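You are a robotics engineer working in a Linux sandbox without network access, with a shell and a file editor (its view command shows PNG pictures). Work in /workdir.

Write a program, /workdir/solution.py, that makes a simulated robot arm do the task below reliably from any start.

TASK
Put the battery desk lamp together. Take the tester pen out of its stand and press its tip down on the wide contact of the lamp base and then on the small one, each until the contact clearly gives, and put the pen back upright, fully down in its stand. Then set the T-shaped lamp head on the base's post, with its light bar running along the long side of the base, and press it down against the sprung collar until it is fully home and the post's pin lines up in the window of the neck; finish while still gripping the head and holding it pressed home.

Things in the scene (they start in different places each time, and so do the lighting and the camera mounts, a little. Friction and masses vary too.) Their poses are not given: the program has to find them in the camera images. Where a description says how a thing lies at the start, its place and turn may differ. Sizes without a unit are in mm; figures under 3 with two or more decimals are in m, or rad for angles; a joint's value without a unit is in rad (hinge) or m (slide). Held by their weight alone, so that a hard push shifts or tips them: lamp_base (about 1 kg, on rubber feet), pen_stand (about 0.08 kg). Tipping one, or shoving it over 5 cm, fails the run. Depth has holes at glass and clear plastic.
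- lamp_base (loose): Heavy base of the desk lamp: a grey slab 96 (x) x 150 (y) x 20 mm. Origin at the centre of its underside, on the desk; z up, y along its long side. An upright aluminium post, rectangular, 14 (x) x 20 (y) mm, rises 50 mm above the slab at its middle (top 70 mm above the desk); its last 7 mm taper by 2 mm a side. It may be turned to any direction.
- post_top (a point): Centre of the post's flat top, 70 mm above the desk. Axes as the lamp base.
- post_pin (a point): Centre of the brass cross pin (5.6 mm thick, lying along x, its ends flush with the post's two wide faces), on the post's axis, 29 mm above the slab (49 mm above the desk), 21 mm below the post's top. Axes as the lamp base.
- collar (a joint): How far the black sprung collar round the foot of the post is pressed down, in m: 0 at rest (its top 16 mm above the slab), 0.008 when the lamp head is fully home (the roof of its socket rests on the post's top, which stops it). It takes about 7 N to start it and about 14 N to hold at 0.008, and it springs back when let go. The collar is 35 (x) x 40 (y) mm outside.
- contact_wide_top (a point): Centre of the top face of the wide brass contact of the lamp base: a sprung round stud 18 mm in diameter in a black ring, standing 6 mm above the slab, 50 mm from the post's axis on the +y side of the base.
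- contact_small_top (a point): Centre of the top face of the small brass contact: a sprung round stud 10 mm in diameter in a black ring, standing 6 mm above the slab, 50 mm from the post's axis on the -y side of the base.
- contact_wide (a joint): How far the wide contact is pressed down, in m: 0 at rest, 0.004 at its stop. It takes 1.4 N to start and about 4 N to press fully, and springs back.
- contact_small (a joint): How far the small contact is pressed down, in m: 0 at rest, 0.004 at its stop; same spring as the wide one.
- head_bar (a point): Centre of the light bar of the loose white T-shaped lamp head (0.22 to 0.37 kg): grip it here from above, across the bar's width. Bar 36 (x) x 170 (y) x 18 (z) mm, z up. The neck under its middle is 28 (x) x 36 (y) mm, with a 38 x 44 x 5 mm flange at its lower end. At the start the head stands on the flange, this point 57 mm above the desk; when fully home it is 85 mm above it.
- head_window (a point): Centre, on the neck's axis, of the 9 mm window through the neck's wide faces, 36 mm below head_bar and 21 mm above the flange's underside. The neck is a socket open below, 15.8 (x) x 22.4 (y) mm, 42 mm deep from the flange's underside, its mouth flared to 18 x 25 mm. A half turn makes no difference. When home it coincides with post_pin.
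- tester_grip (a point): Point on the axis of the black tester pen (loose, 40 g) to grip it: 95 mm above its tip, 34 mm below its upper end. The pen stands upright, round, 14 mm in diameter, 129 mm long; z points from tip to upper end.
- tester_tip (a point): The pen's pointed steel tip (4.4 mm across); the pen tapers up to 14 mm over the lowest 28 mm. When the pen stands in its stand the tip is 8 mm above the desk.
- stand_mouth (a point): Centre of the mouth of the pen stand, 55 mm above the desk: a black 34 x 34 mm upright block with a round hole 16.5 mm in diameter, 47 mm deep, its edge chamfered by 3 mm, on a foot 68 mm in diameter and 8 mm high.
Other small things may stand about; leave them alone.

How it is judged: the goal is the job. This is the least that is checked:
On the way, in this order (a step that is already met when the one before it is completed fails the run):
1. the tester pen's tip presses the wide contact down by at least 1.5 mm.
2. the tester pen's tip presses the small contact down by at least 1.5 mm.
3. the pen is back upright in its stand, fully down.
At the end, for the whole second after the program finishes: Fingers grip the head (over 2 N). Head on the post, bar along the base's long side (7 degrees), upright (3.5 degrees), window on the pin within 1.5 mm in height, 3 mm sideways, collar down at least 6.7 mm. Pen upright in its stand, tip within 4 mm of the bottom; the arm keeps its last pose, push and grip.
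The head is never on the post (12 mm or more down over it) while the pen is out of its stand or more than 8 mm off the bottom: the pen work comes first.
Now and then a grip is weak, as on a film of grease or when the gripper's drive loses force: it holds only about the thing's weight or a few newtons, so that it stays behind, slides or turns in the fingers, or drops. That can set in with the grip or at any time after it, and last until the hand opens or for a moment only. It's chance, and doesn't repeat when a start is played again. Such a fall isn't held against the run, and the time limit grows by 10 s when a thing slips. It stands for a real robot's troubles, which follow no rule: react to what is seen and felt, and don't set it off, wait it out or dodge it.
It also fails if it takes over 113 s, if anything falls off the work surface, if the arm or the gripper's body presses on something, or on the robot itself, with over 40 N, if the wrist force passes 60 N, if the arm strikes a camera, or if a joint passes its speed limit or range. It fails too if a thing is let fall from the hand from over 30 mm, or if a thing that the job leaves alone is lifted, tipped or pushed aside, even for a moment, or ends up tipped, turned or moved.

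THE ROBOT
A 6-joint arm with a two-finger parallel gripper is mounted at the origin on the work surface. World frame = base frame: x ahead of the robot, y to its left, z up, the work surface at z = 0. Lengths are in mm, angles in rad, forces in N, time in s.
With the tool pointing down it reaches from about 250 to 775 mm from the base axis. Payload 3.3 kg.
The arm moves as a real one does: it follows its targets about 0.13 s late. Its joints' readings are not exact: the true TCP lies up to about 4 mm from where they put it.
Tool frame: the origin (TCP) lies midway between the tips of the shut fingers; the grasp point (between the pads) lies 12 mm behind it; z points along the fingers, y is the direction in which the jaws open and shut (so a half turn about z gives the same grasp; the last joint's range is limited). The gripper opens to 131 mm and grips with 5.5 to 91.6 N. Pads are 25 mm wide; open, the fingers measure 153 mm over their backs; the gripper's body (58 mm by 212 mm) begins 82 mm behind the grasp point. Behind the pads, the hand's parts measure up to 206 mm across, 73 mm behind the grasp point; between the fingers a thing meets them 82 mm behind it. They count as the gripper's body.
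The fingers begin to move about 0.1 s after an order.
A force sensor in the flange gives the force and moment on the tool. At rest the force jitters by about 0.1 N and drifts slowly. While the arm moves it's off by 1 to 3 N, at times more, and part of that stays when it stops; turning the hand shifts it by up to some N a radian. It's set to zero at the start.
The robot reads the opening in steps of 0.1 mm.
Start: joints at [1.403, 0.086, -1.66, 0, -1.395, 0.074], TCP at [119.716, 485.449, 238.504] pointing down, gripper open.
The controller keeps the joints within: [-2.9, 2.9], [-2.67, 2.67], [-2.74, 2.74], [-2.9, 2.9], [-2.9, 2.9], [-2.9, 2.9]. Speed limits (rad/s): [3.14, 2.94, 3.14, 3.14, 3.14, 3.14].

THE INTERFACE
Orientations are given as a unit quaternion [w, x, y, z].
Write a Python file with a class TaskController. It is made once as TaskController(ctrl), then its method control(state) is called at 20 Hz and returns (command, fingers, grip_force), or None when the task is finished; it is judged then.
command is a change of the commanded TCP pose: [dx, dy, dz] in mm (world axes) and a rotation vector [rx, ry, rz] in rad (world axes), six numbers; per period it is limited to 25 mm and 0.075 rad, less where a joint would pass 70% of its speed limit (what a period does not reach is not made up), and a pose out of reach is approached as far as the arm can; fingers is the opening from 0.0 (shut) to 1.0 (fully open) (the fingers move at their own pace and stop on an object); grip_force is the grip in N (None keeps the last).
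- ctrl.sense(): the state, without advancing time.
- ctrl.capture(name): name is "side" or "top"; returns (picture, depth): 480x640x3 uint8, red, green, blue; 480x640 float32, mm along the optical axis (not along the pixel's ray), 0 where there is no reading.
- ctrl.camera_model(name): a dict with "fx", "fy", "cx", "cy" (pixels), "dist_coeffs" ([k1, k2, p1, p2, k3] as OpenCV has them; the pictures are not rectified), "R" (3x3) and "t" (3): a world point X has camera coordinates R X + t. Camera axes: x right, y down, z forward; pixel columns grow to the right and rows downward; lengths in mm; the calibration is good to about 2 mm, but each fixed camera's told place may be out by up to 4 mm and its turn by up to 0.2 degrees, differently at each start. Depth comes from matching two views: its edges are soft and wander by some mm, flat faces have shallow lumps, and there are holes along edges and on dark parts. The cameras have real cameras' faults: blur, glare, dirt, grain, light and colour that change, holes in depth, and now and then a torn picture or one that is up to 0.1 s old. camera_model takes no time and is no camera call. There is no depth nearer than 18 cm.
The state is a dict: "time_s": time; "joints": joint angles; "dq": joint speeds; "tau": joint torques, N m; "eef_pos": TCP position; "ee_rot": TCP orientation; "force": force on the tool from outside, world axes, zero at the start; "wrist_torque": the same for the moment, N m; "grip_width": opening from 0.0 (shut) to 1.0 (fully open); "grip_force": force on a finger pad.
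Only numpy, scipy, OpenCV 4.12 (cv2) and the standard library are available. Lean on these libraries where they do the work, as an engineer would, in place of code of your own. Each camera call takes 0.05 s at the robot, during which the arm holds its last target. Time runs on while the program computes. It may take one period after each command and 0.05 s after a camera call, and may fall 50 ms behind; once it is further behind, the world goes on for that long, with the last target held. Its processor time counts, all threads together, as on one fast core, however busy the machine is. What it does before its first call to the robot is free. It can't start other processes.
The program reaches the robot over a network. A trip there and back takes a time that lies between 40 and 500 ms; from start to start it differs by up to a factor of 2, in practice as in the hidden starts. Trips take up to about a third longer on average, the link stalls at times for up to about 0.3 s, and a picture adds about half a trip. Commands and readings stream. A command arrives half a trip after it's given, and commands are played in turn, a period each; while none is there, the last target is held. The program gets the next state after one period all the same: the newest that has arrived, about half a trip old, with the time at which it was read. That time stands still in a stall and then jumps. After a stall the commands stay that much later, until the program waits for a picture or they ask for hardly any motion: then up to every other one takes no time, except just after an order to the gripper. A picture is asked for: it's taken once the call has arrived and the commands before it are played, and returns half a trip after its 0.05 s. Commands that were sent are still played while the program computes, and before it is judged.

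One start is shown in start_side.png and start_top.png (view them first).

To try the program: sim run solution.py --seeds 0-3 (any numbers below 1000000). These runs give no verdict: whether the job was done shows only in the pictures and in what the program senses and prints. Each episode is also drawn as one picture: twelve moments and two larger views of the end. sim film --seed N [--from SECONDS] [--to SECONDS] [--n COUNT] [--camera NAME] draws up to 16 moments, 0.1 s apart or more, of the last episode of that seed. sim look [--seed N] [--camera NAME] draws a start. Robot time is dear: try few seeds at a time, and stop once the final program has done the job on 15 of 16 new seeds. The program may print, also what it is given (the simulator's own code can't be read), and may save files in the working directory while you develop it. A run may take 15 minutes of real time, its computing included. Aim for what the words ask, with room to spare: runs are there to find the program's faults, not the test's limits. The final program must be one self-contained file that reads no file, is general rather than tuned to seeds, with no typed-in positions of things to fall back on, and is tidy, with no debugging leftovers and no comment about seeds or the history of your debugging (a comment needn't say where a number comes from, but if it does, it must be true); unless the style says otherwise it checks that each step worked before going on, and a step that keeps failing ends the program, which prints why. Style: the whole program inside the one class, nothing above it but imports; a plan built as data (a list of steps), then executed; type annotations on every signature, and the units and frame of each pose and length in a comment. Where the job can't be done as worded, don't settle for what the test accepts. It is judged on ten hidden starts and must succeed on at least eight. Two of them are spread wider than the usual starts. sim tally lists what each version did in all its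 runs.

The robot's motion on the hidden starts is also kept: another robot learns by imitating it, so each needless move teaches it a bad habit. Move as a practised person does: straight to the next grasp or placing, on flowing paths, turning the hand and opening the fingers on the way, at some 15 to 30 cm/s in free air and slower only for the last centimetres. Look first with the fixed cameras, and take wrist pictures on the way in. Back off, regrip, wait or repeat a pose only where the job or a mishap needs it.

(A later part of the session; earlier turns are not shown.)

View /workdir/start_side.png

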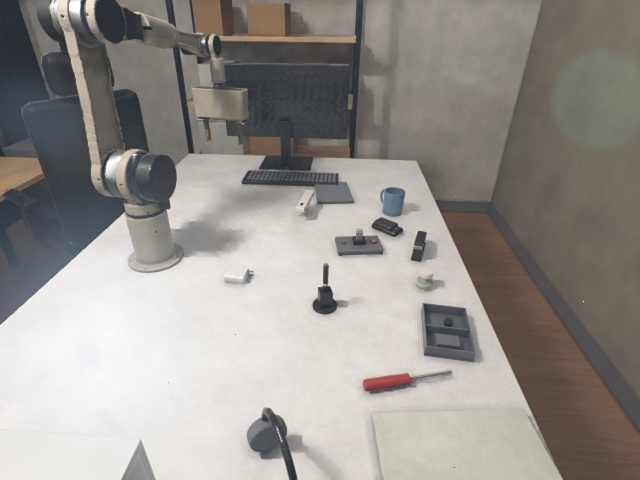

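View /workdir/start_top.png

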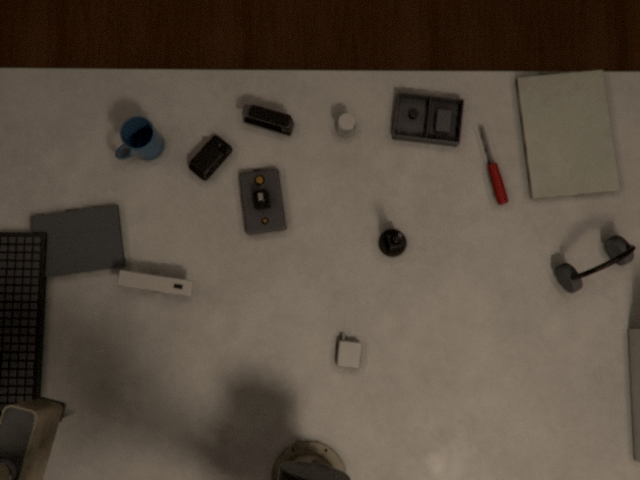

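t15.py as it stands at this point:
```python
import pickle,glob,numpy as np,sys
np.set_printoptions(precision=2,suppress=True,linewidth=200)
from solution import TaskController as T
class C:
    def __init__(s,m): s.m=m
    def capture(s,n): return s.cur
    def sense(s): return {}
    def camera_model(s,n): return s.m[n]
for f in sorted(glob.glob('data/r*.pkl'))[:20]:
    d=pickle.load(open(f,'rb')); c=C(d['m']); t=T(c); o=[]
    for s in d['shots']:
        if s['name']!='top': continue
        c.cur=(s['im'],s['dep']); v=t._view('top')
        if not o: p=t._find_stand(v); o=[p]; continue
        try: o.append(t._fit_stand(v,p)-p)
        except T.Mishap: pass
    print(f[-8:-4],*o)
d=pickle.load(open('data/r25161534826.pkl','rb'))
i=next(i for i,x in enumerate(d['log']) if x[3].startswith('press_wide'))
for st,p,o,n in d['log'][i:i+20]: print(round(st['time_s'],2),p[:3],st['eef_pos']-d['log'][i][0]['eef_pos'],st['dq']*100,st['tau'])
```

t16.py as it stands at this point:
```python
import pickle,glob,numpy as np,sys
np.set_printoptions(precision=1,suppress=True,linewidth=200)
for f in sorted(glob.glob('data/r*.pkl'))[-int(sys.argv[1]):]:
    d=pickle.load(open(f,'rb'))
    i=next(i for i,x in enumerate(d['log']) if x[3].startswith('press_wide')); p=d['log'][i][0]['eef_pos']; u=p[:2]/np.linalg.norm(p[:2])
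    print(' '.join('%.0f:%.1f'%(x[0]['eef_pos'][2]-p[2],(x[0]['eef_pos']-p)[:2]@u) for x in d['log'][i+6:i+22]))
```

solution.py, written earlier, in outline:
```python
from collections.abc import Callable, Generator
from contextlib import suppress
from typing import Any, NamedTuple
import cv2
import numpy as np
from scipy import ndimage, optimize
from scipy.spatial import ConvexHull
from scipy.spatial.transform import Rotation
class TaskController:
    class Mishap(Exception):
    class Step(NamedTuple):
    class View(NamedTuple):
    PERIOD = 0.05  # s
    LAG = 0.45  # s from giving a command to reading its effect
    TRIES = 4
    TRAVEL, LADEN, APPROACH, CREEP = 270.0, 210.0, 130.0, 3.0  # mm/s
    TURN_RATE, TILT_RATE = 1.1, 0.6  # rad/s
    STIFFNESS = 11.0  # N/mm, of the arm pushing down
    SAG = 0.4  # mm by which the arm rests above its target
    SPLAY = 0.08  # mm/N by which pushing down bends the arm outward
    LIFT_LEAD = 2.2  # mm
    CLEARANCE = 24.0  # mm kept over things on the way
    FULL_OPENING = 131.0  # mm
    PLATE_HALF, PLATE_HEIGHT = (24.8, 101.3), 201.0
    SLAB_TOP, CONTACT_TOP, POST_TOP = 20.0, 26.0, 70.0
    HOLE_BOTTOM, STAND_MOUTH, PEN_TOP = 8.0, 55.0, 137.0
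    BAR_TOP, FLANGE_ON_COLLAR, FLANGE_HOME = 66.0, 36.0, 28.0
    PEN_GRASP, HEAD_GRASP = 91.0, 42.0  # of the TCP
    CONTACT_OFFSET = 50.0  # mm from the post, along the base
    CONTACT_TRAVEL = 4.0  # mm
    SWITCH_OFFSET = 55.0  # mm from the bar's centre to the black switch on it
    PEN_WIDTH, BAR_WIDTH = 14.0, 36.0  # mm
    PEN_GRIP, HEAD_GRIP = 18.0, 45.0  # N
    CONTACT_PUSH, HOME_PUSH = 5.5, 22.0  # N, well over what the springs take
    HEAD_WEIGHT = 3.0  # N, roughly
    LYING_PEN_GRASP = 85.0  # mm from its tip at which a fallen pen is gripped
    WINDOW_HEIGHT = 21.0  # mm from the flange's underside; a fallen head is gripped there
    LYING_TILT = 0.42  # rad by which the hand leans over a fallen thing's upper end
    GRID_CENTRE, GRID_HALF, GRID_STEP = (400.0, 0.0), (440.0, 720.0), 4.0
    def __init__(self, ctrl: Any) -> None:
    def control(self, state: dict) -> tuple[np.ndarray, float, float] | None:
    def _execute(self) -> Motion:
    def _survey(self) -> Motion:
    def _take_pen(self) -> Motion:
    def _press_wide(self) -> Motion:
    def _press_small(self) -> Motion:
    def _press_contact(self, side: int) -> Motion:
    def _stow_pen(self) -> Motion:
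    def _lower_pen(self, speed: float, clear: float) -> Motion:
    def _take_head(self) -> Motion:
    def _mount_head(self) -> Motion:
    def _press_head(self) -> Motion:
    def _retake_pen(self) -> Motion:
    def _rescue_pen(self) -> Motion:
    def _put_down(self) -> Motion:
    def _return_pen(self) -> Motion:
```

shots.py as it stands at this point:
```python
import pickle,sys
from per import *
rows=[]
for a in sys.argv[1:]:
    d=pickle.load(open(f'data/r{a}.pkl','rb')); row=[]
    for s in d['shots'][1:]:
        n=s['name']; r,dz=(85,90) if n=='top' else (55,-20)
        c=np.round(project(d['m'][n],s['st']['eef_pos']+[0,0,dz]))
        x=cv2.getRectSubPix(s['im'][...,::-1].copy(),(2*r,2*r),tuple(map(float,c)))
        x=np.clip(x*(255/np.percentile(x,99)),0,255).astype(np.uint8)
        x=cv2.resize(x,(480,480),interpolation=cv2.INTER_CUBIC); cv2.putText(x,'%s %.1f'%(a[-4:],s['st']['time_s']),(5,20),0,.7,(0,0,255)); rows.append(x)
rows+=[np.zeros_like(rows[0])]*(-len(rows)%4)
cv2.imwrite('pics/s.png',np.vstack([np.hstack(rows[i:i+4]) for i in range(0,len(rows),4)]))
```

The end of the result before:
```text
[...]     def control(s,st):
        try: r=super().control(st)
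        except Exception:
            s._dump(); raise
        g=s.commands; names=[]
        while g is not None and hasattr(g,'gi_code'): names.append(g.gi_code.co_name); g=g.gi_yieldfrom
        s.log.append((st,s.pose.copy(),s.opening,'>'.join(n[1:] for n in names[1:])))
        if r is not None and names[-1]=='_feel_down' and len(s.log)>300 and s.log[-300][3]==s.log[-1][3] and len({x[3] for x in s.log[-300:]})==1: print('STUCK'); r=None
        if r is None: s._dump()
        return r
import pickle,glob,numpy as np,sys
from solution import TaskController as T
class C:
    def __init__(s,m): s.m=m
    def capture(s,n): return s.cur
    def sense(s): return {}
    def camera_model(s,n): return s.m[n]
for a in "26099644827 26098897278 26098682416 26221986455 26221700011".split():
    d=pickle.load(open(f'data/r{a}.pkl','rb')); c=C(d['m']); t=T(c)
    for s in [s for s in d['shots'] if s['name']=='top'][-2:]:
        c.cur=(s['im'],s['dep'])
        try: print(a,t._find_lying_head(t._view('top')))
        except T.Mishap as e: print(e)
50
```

```bash
cd /workdir && sed -n 656,677p solution.py; cat > t15.py <<'E'
import pickle,glob,numpy as np,sys
from solution import TaskController as T
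class C:
    def __init__(s,m): s.m=m
    def capture(s,n): return s.cur
    def sense(s): return {}
    def camera_model(s,n): return s.m[n]
d=pickle.load(open('data/r27092717928.pkl','rb')); c=C(d['m']); t=T(c)
import cv2
ims=[]
for s in [s for s in d['shots'] if s['name']=='top'][:2]:
    c.cur=(s['im'],s['dep']); v=t._view('top')
    height = t._grid_map(v, v.height, t.BAR_TOP)
    a, b = t._lattice((108, 108), t.GRID_STEP)
    yaws = np.linspace(0, np.pi, 36, endpoint=False)
    bar = [t._contrast((height > 42) & (height < 115), t._box(a, b, (85, 18), yaw), 14) for yaw in yaws]
    layer, centre = t._best_in_reach(np.array(bar), 0.45, "lamp head")
    print(centre,yaws[layer],np.max(bar), t._patch(v, v.height, centre, t.BAR_TOP, yaws[layer], (64, 8), 4.0).max(axis=1).round())
    ims.append(np.hstack([s['im'][...,::-1],cv2.applyColorMap(np.clip(v.height*2+20,0,255).astype('u1'),cv2.COLORMAP_JET)*(s['dep']>0)[...,None]]))
cv2.imwrite('pics/s.png',np.vstack(ims))
E
python3 t15.py; ls data; cat t11.py
```

View /workdir/pics/s.png

```text
            distance = np.hypot(np.maximum(np.abs(a - p[0]) - half[0], 0), np.maximum(np.abs(b - p[1]) - half[1], 0))
            basis = np.column_stack([np.ones_like(a), a, b] + [np.tanh((distance - r) / p[2]) for r in radii])
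            return (basis @ np.linalg.solve(basis.T @ basis, basis.T @ pixels) - pixels).ravel()

        fit = optimize.least_squares(misfit, [0.1, 0.1, 2.5], bounds=([-6, -6, 1.5], [6, 6, 6]), xtol=1e-3, ftol=1e-4)
        if 2 * fit.cost > 0.5 * pixels.var(axis=0).sum() * len(pixels):
            raise self.Mishap("a mark does not look as it should")
        return guess + fit.x[:2] @ self._axes(yaw)

    def _find_base(self, view: View) -> np.ndarray:
        """[x, y, heading of the wide contact], desk frame: the slab by height, then its studs."""
        height = self._grid_map(view, view.height, self.SLAB_TOP)
        a, b = self._lattice((108, 108), self.GRID_STEP)
        yaws = np.linspace(0, np.pi, 18, endpoint=False)
        slab = [self._contrast((height > 11) & (height < 70), self._box(a, b, (75, 48), yaw), 14) for yaw in yaws]
        post = self._contrast(np.clip((height - self.SLAB_TOP) / 25, 0, 1), np.hypot(a, b) - 14, 30)
        layer, centre = self._best_in_reach(np.array(slab) + 0.3 * post, 0.6, "base")

        brass = self._patch(view, view.colour, centre, self.CONTACT_TOP, 0.0, (80, 80), 1.0) @ [1.0, 0.3, -1.0]
        radius = np.hypot(*self._lattice((14, 14), 1.0))
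        wide, small = self._contrast(brass, radius - 8, 6), self._contrast(brass, radius - 4.5, 5.5)
        pairs = []
[400. 316.] 0.4363323129985824 0.63477683 [65. 64. 63. 63. 62. 63. 63. 63. 61. 53. 54. 55. 56. 56. 56. 57. 55. 53.
 53. 53. 52. 48. 38. 36. 32. 52. 70. 71. 70. 70. 71. 71. 70.]
[404. 316.] 0.4363323129985824 0.85863215 [63. 62. 61. 61. 61. 61. 62. 63. 64. 65. 66. 67. 67. 67. 67. 66. 65. 63.
 62. 61. 60. 60. 61. 63. 63. 63. 64. 65. 67. 68. 68. 69. 69.]
e1799223583758499664.pkl
e1799223660678272230.pkl
g1799223229127219288.pkl
g1799223229803312324.pkl
g1799223260014566371.pkl
g1799223261252083197.pkl
g1799223261833010242.pkl
g1799223262501751618.pkl
g1799223278059316177.pkl
g1799223281577173430.pkl
g1799223282744150476.pkl
g1799223282998881743.pkl
g1799223293055256421.pkl
g1799223296477857906.pkl
r24019521275.pkl
r24019521400.pkl
r24019521456.pkl
r24019628972.pkl
r24292238709.pkl
r24292239609.pkl
r24292240739.pkl
r24292709392.pkl
r24359891076.pkl
r24360274846.pkl
r24361016456.pkl
r24378684644.pkl
r25161232724.pkl
r25161475472.pkl
r25161534826.pkl
r25161681546.pkl
r25253579564.pkl
r25254937123.pkl
r25255282124.pkl
r25260473070.pkl
r25412793892.pkl
r25412849604.pkl
r25413265838.pkl
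r25922582635.pkl
r26098682416.pkl
r26098897278.pkl
r26099644827.pkl
r26221700011.pkl
r26221986455.pkl
r26384967690.pkl
r26384978905.pkl
r26385369141.pkl
r26591044672.pkl
r26940797327.pkl
r27091928895.pkl
r27092717928.pkl
import pickle,glob,numpy as np,time
from solution import TaskController as T
class C:
    def __init__(s,m): s.m=m
    def capture(s,n): return s.cur[n]
    def sense(s): return {}
    def camera_model(s,n): return s.m[n]
for f in sorted(glob.glob('data/g*.pkl')):
    d=pickle.load(open(f,'rb')); c=C({n:d[n+'_m'] for n in('top','side')})
    for i in range(2):
        c.cur={n:d[n][i] for n in('top','side')}
        t=T(c); t0=time.process_time(); list(t._survey()); print('   ',t.head.round(1),t.head_level,round(time.process_time()-t0,2))
d=pickle.load(open('data/r24360274846.pkl','rb')); c=C(d['m']); t=T(c)
for s in d['shots']:
    if s['name']=='side':
        c.cur={'side':(s['im'],s['dep'])}; v=s['vars']; print(s['st']['time_s'],t._sight_pen(s['st']['eef_pos']+[*v['shift'],0],.5))
```

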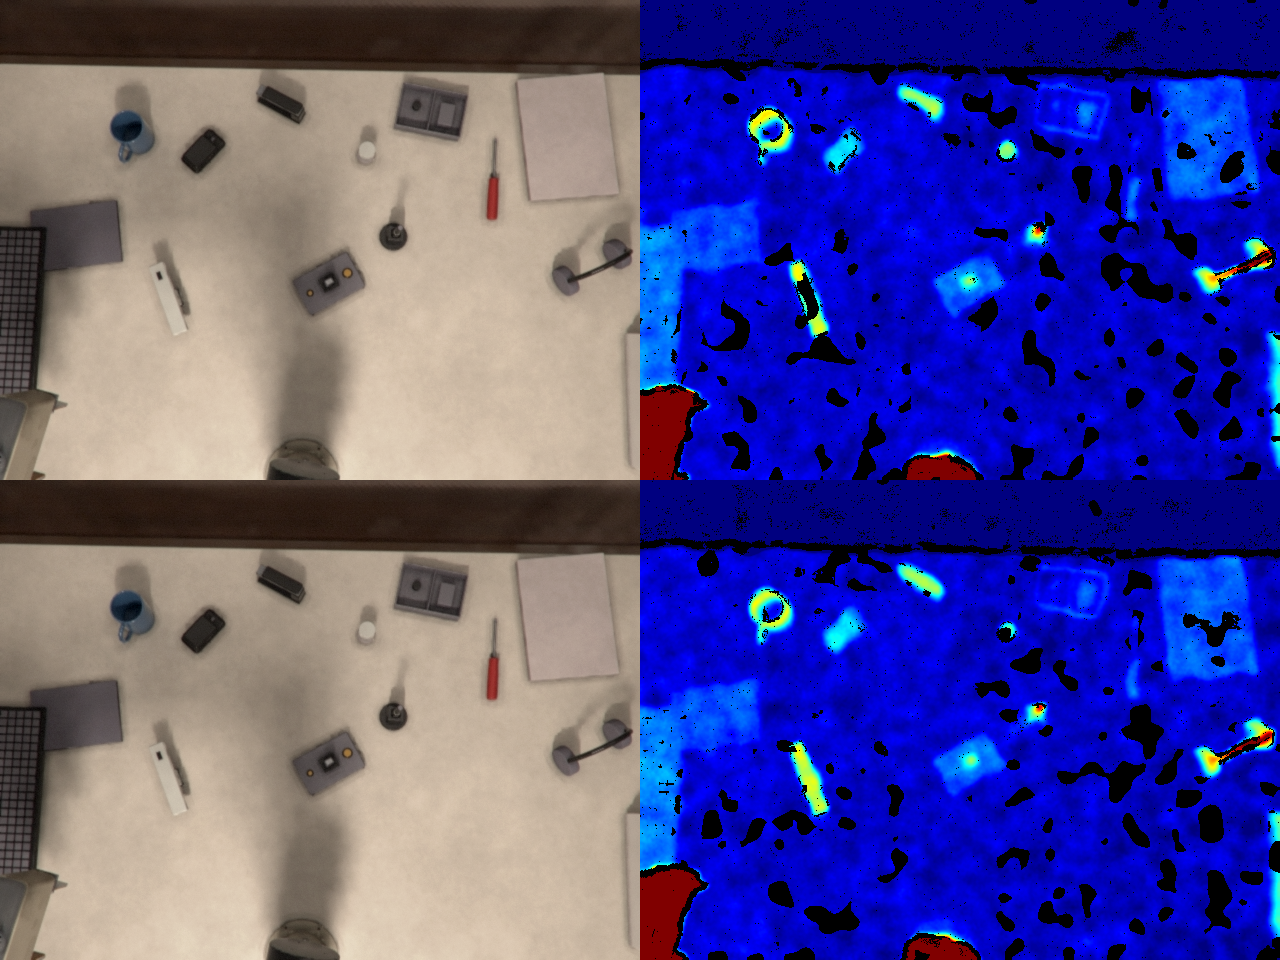

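```bash
cd /workdir && cat > t16.py <<'E'
import pickle,glob,numpy as np,io,contextlib
from solution import TaskController as T
class C:
    def __init__(s,m): s.m=m
    def capture(s,n): return s.cur[n]
    def sense(s): return {}
    def camera_model(s,n): return s.m[n]
seen=set()
def go(c):
    t=T(c)
    try:
        v=t._view('top'); b=t._find_base(v); s=t._find_stand(v); h,l=t._find_head(v)
    except T.Mishap as e: print(e); return
    k=tuple((b[:2]/6).round())
    if k in seen: return
    seen.add(k); print(b.round(1),s.round(),h.round(1),l,'hs',np.linalg.norm(h[:2]-s).round(),'bs',np.linalg.norm(b[:2]-s).round(),'hb',np.linalg.norm(h[:2]-b[:2]).round())
np.set_printoptions(suppress=True)
for f in sorted(glob.glob('data/g*.pkl')):
    d=pickle.load(open(f,'rb')); c=C({n:d[n+'_m'] for n in('top','side')}); c.cur={'top':d['top'][0]}; go(c)
for f in sorted(glob.glob('data/r*.pkl')):
    d=pickle.load(open(f,'rb')); c=C(d['m']); s=d['shots'][0]; c.cur={'top':(s['im'],s['dep'])}; go(c)
E
python3 t16.py; cat ed.py; sim --help | head -40
```

```text
[551.9 -47.2  -1.5] [511. 293.] [ 456.3 -226.     4.1] 0.0 hs 522.0 bs 343.0 hb 203.0
[632.9 -31.6  -1.9] [587. 149.] [ 452.1 -397.7    2.7] 0.0 hs 564.0 bs 187.0 hb 408.0
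[657.2  64.2  -1.1] [566. 292.] [ 483.4 -338.5    5.9] 0.0 hs 635.0 bs 245.0 hb 439.0
[517.3  79.    0.2] [ 393. -231.] [507.3 276.7   6.1] 0.0 hs 520.0 bs 334.0 hb 198.0
[645.9 -34.2  -1. ] [443. 314.] [ 528.6 -194.6    0.9] 0.0 hs 516.0 bs 403.0 hb 199.0
[576.2  15.1   2.1] [543. 209.] [ 493.9 -371.4    4. ] 0.0 hs 583.0 bs 197.0 hb 395.0
[664.6  61.2   0.8] [ 484. -191.] [457.2 351.2   0.4] 0.0 hs 542.0 bs 310.0 hb 356.0
[524.9 -85.3  -3. ] [ 408. -345.] [468.3 358.8   4.3] 0.0 hs 707.0 bs 285.0 hb 448.0
[452.7 156.6  -2.9] [ 516. -254.] [444.  350.    0.1] 0.0 hs 608.0 bs 415.0 hb 194.0
[502.5 -17.5  -0.1] [485. 171.] [ 465.3 -179.2    2.3] 0.0 hs 351.0 bs 189.0 hb 166.0
[ 576.8 -113.9   -0.6] [391. 276.] [ 521.7 -246.1    3.3] 0.0 hs 538.0 bs 432.0 hb 143.0
[632.8 -68.4  -1.4] [ 357. -216.] [456.3 268.4   1.7] 0.0 hs 494.0 bs 312.0 hb 380.0
[511.  -32.   -0.4] [593. 214.] [ 381.5 -292.     1.4] 0.0 hs 549.0 bs 260.0 hb 291.0
[666.3  31.7   0.1] [590. 297.] [ 551.8 -215.2    2.7] 0.0 hs 514.0 bs 276.0 hb 272.0
[526.9 -90.2  -2.5] [ 461. -227.] [518.1 252.5   1.4] 0.0 hs 482.0 bs 151.0 hb 343.0
[553.3  26.5  -1.3] [ 434. -395.] [575.3 240.9   3.4] 0.0 hs 652.0 bs 438.0 hb 216.0
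[473.1  36.6   0.6] [544. 347.] [ 531.8 -460.7    5.1] 0.0 hs 808.0 bs 318.0 hb 501.0
[637.4 -18.6   0.7] [ 396. -269.] [603.9 140.7   0.7] 0.0 hs 460.0 bs 348.0 hb 163.0
the head is not standing upright
import re
def sub(s,a,b,new):
    i=s.index(a); j=s.index(b,i+1); return s[:i]+new+s[j:]
def rep(s,a,b):
    assert s.count(a)==1,(s.count(a),a); return s.replace(a,b)
usage: sim [-h] {run,look,film,tally} ...

positional arguments:
  {run,look,film,tally}

options:
  -h, --help            show this help message and exit
```

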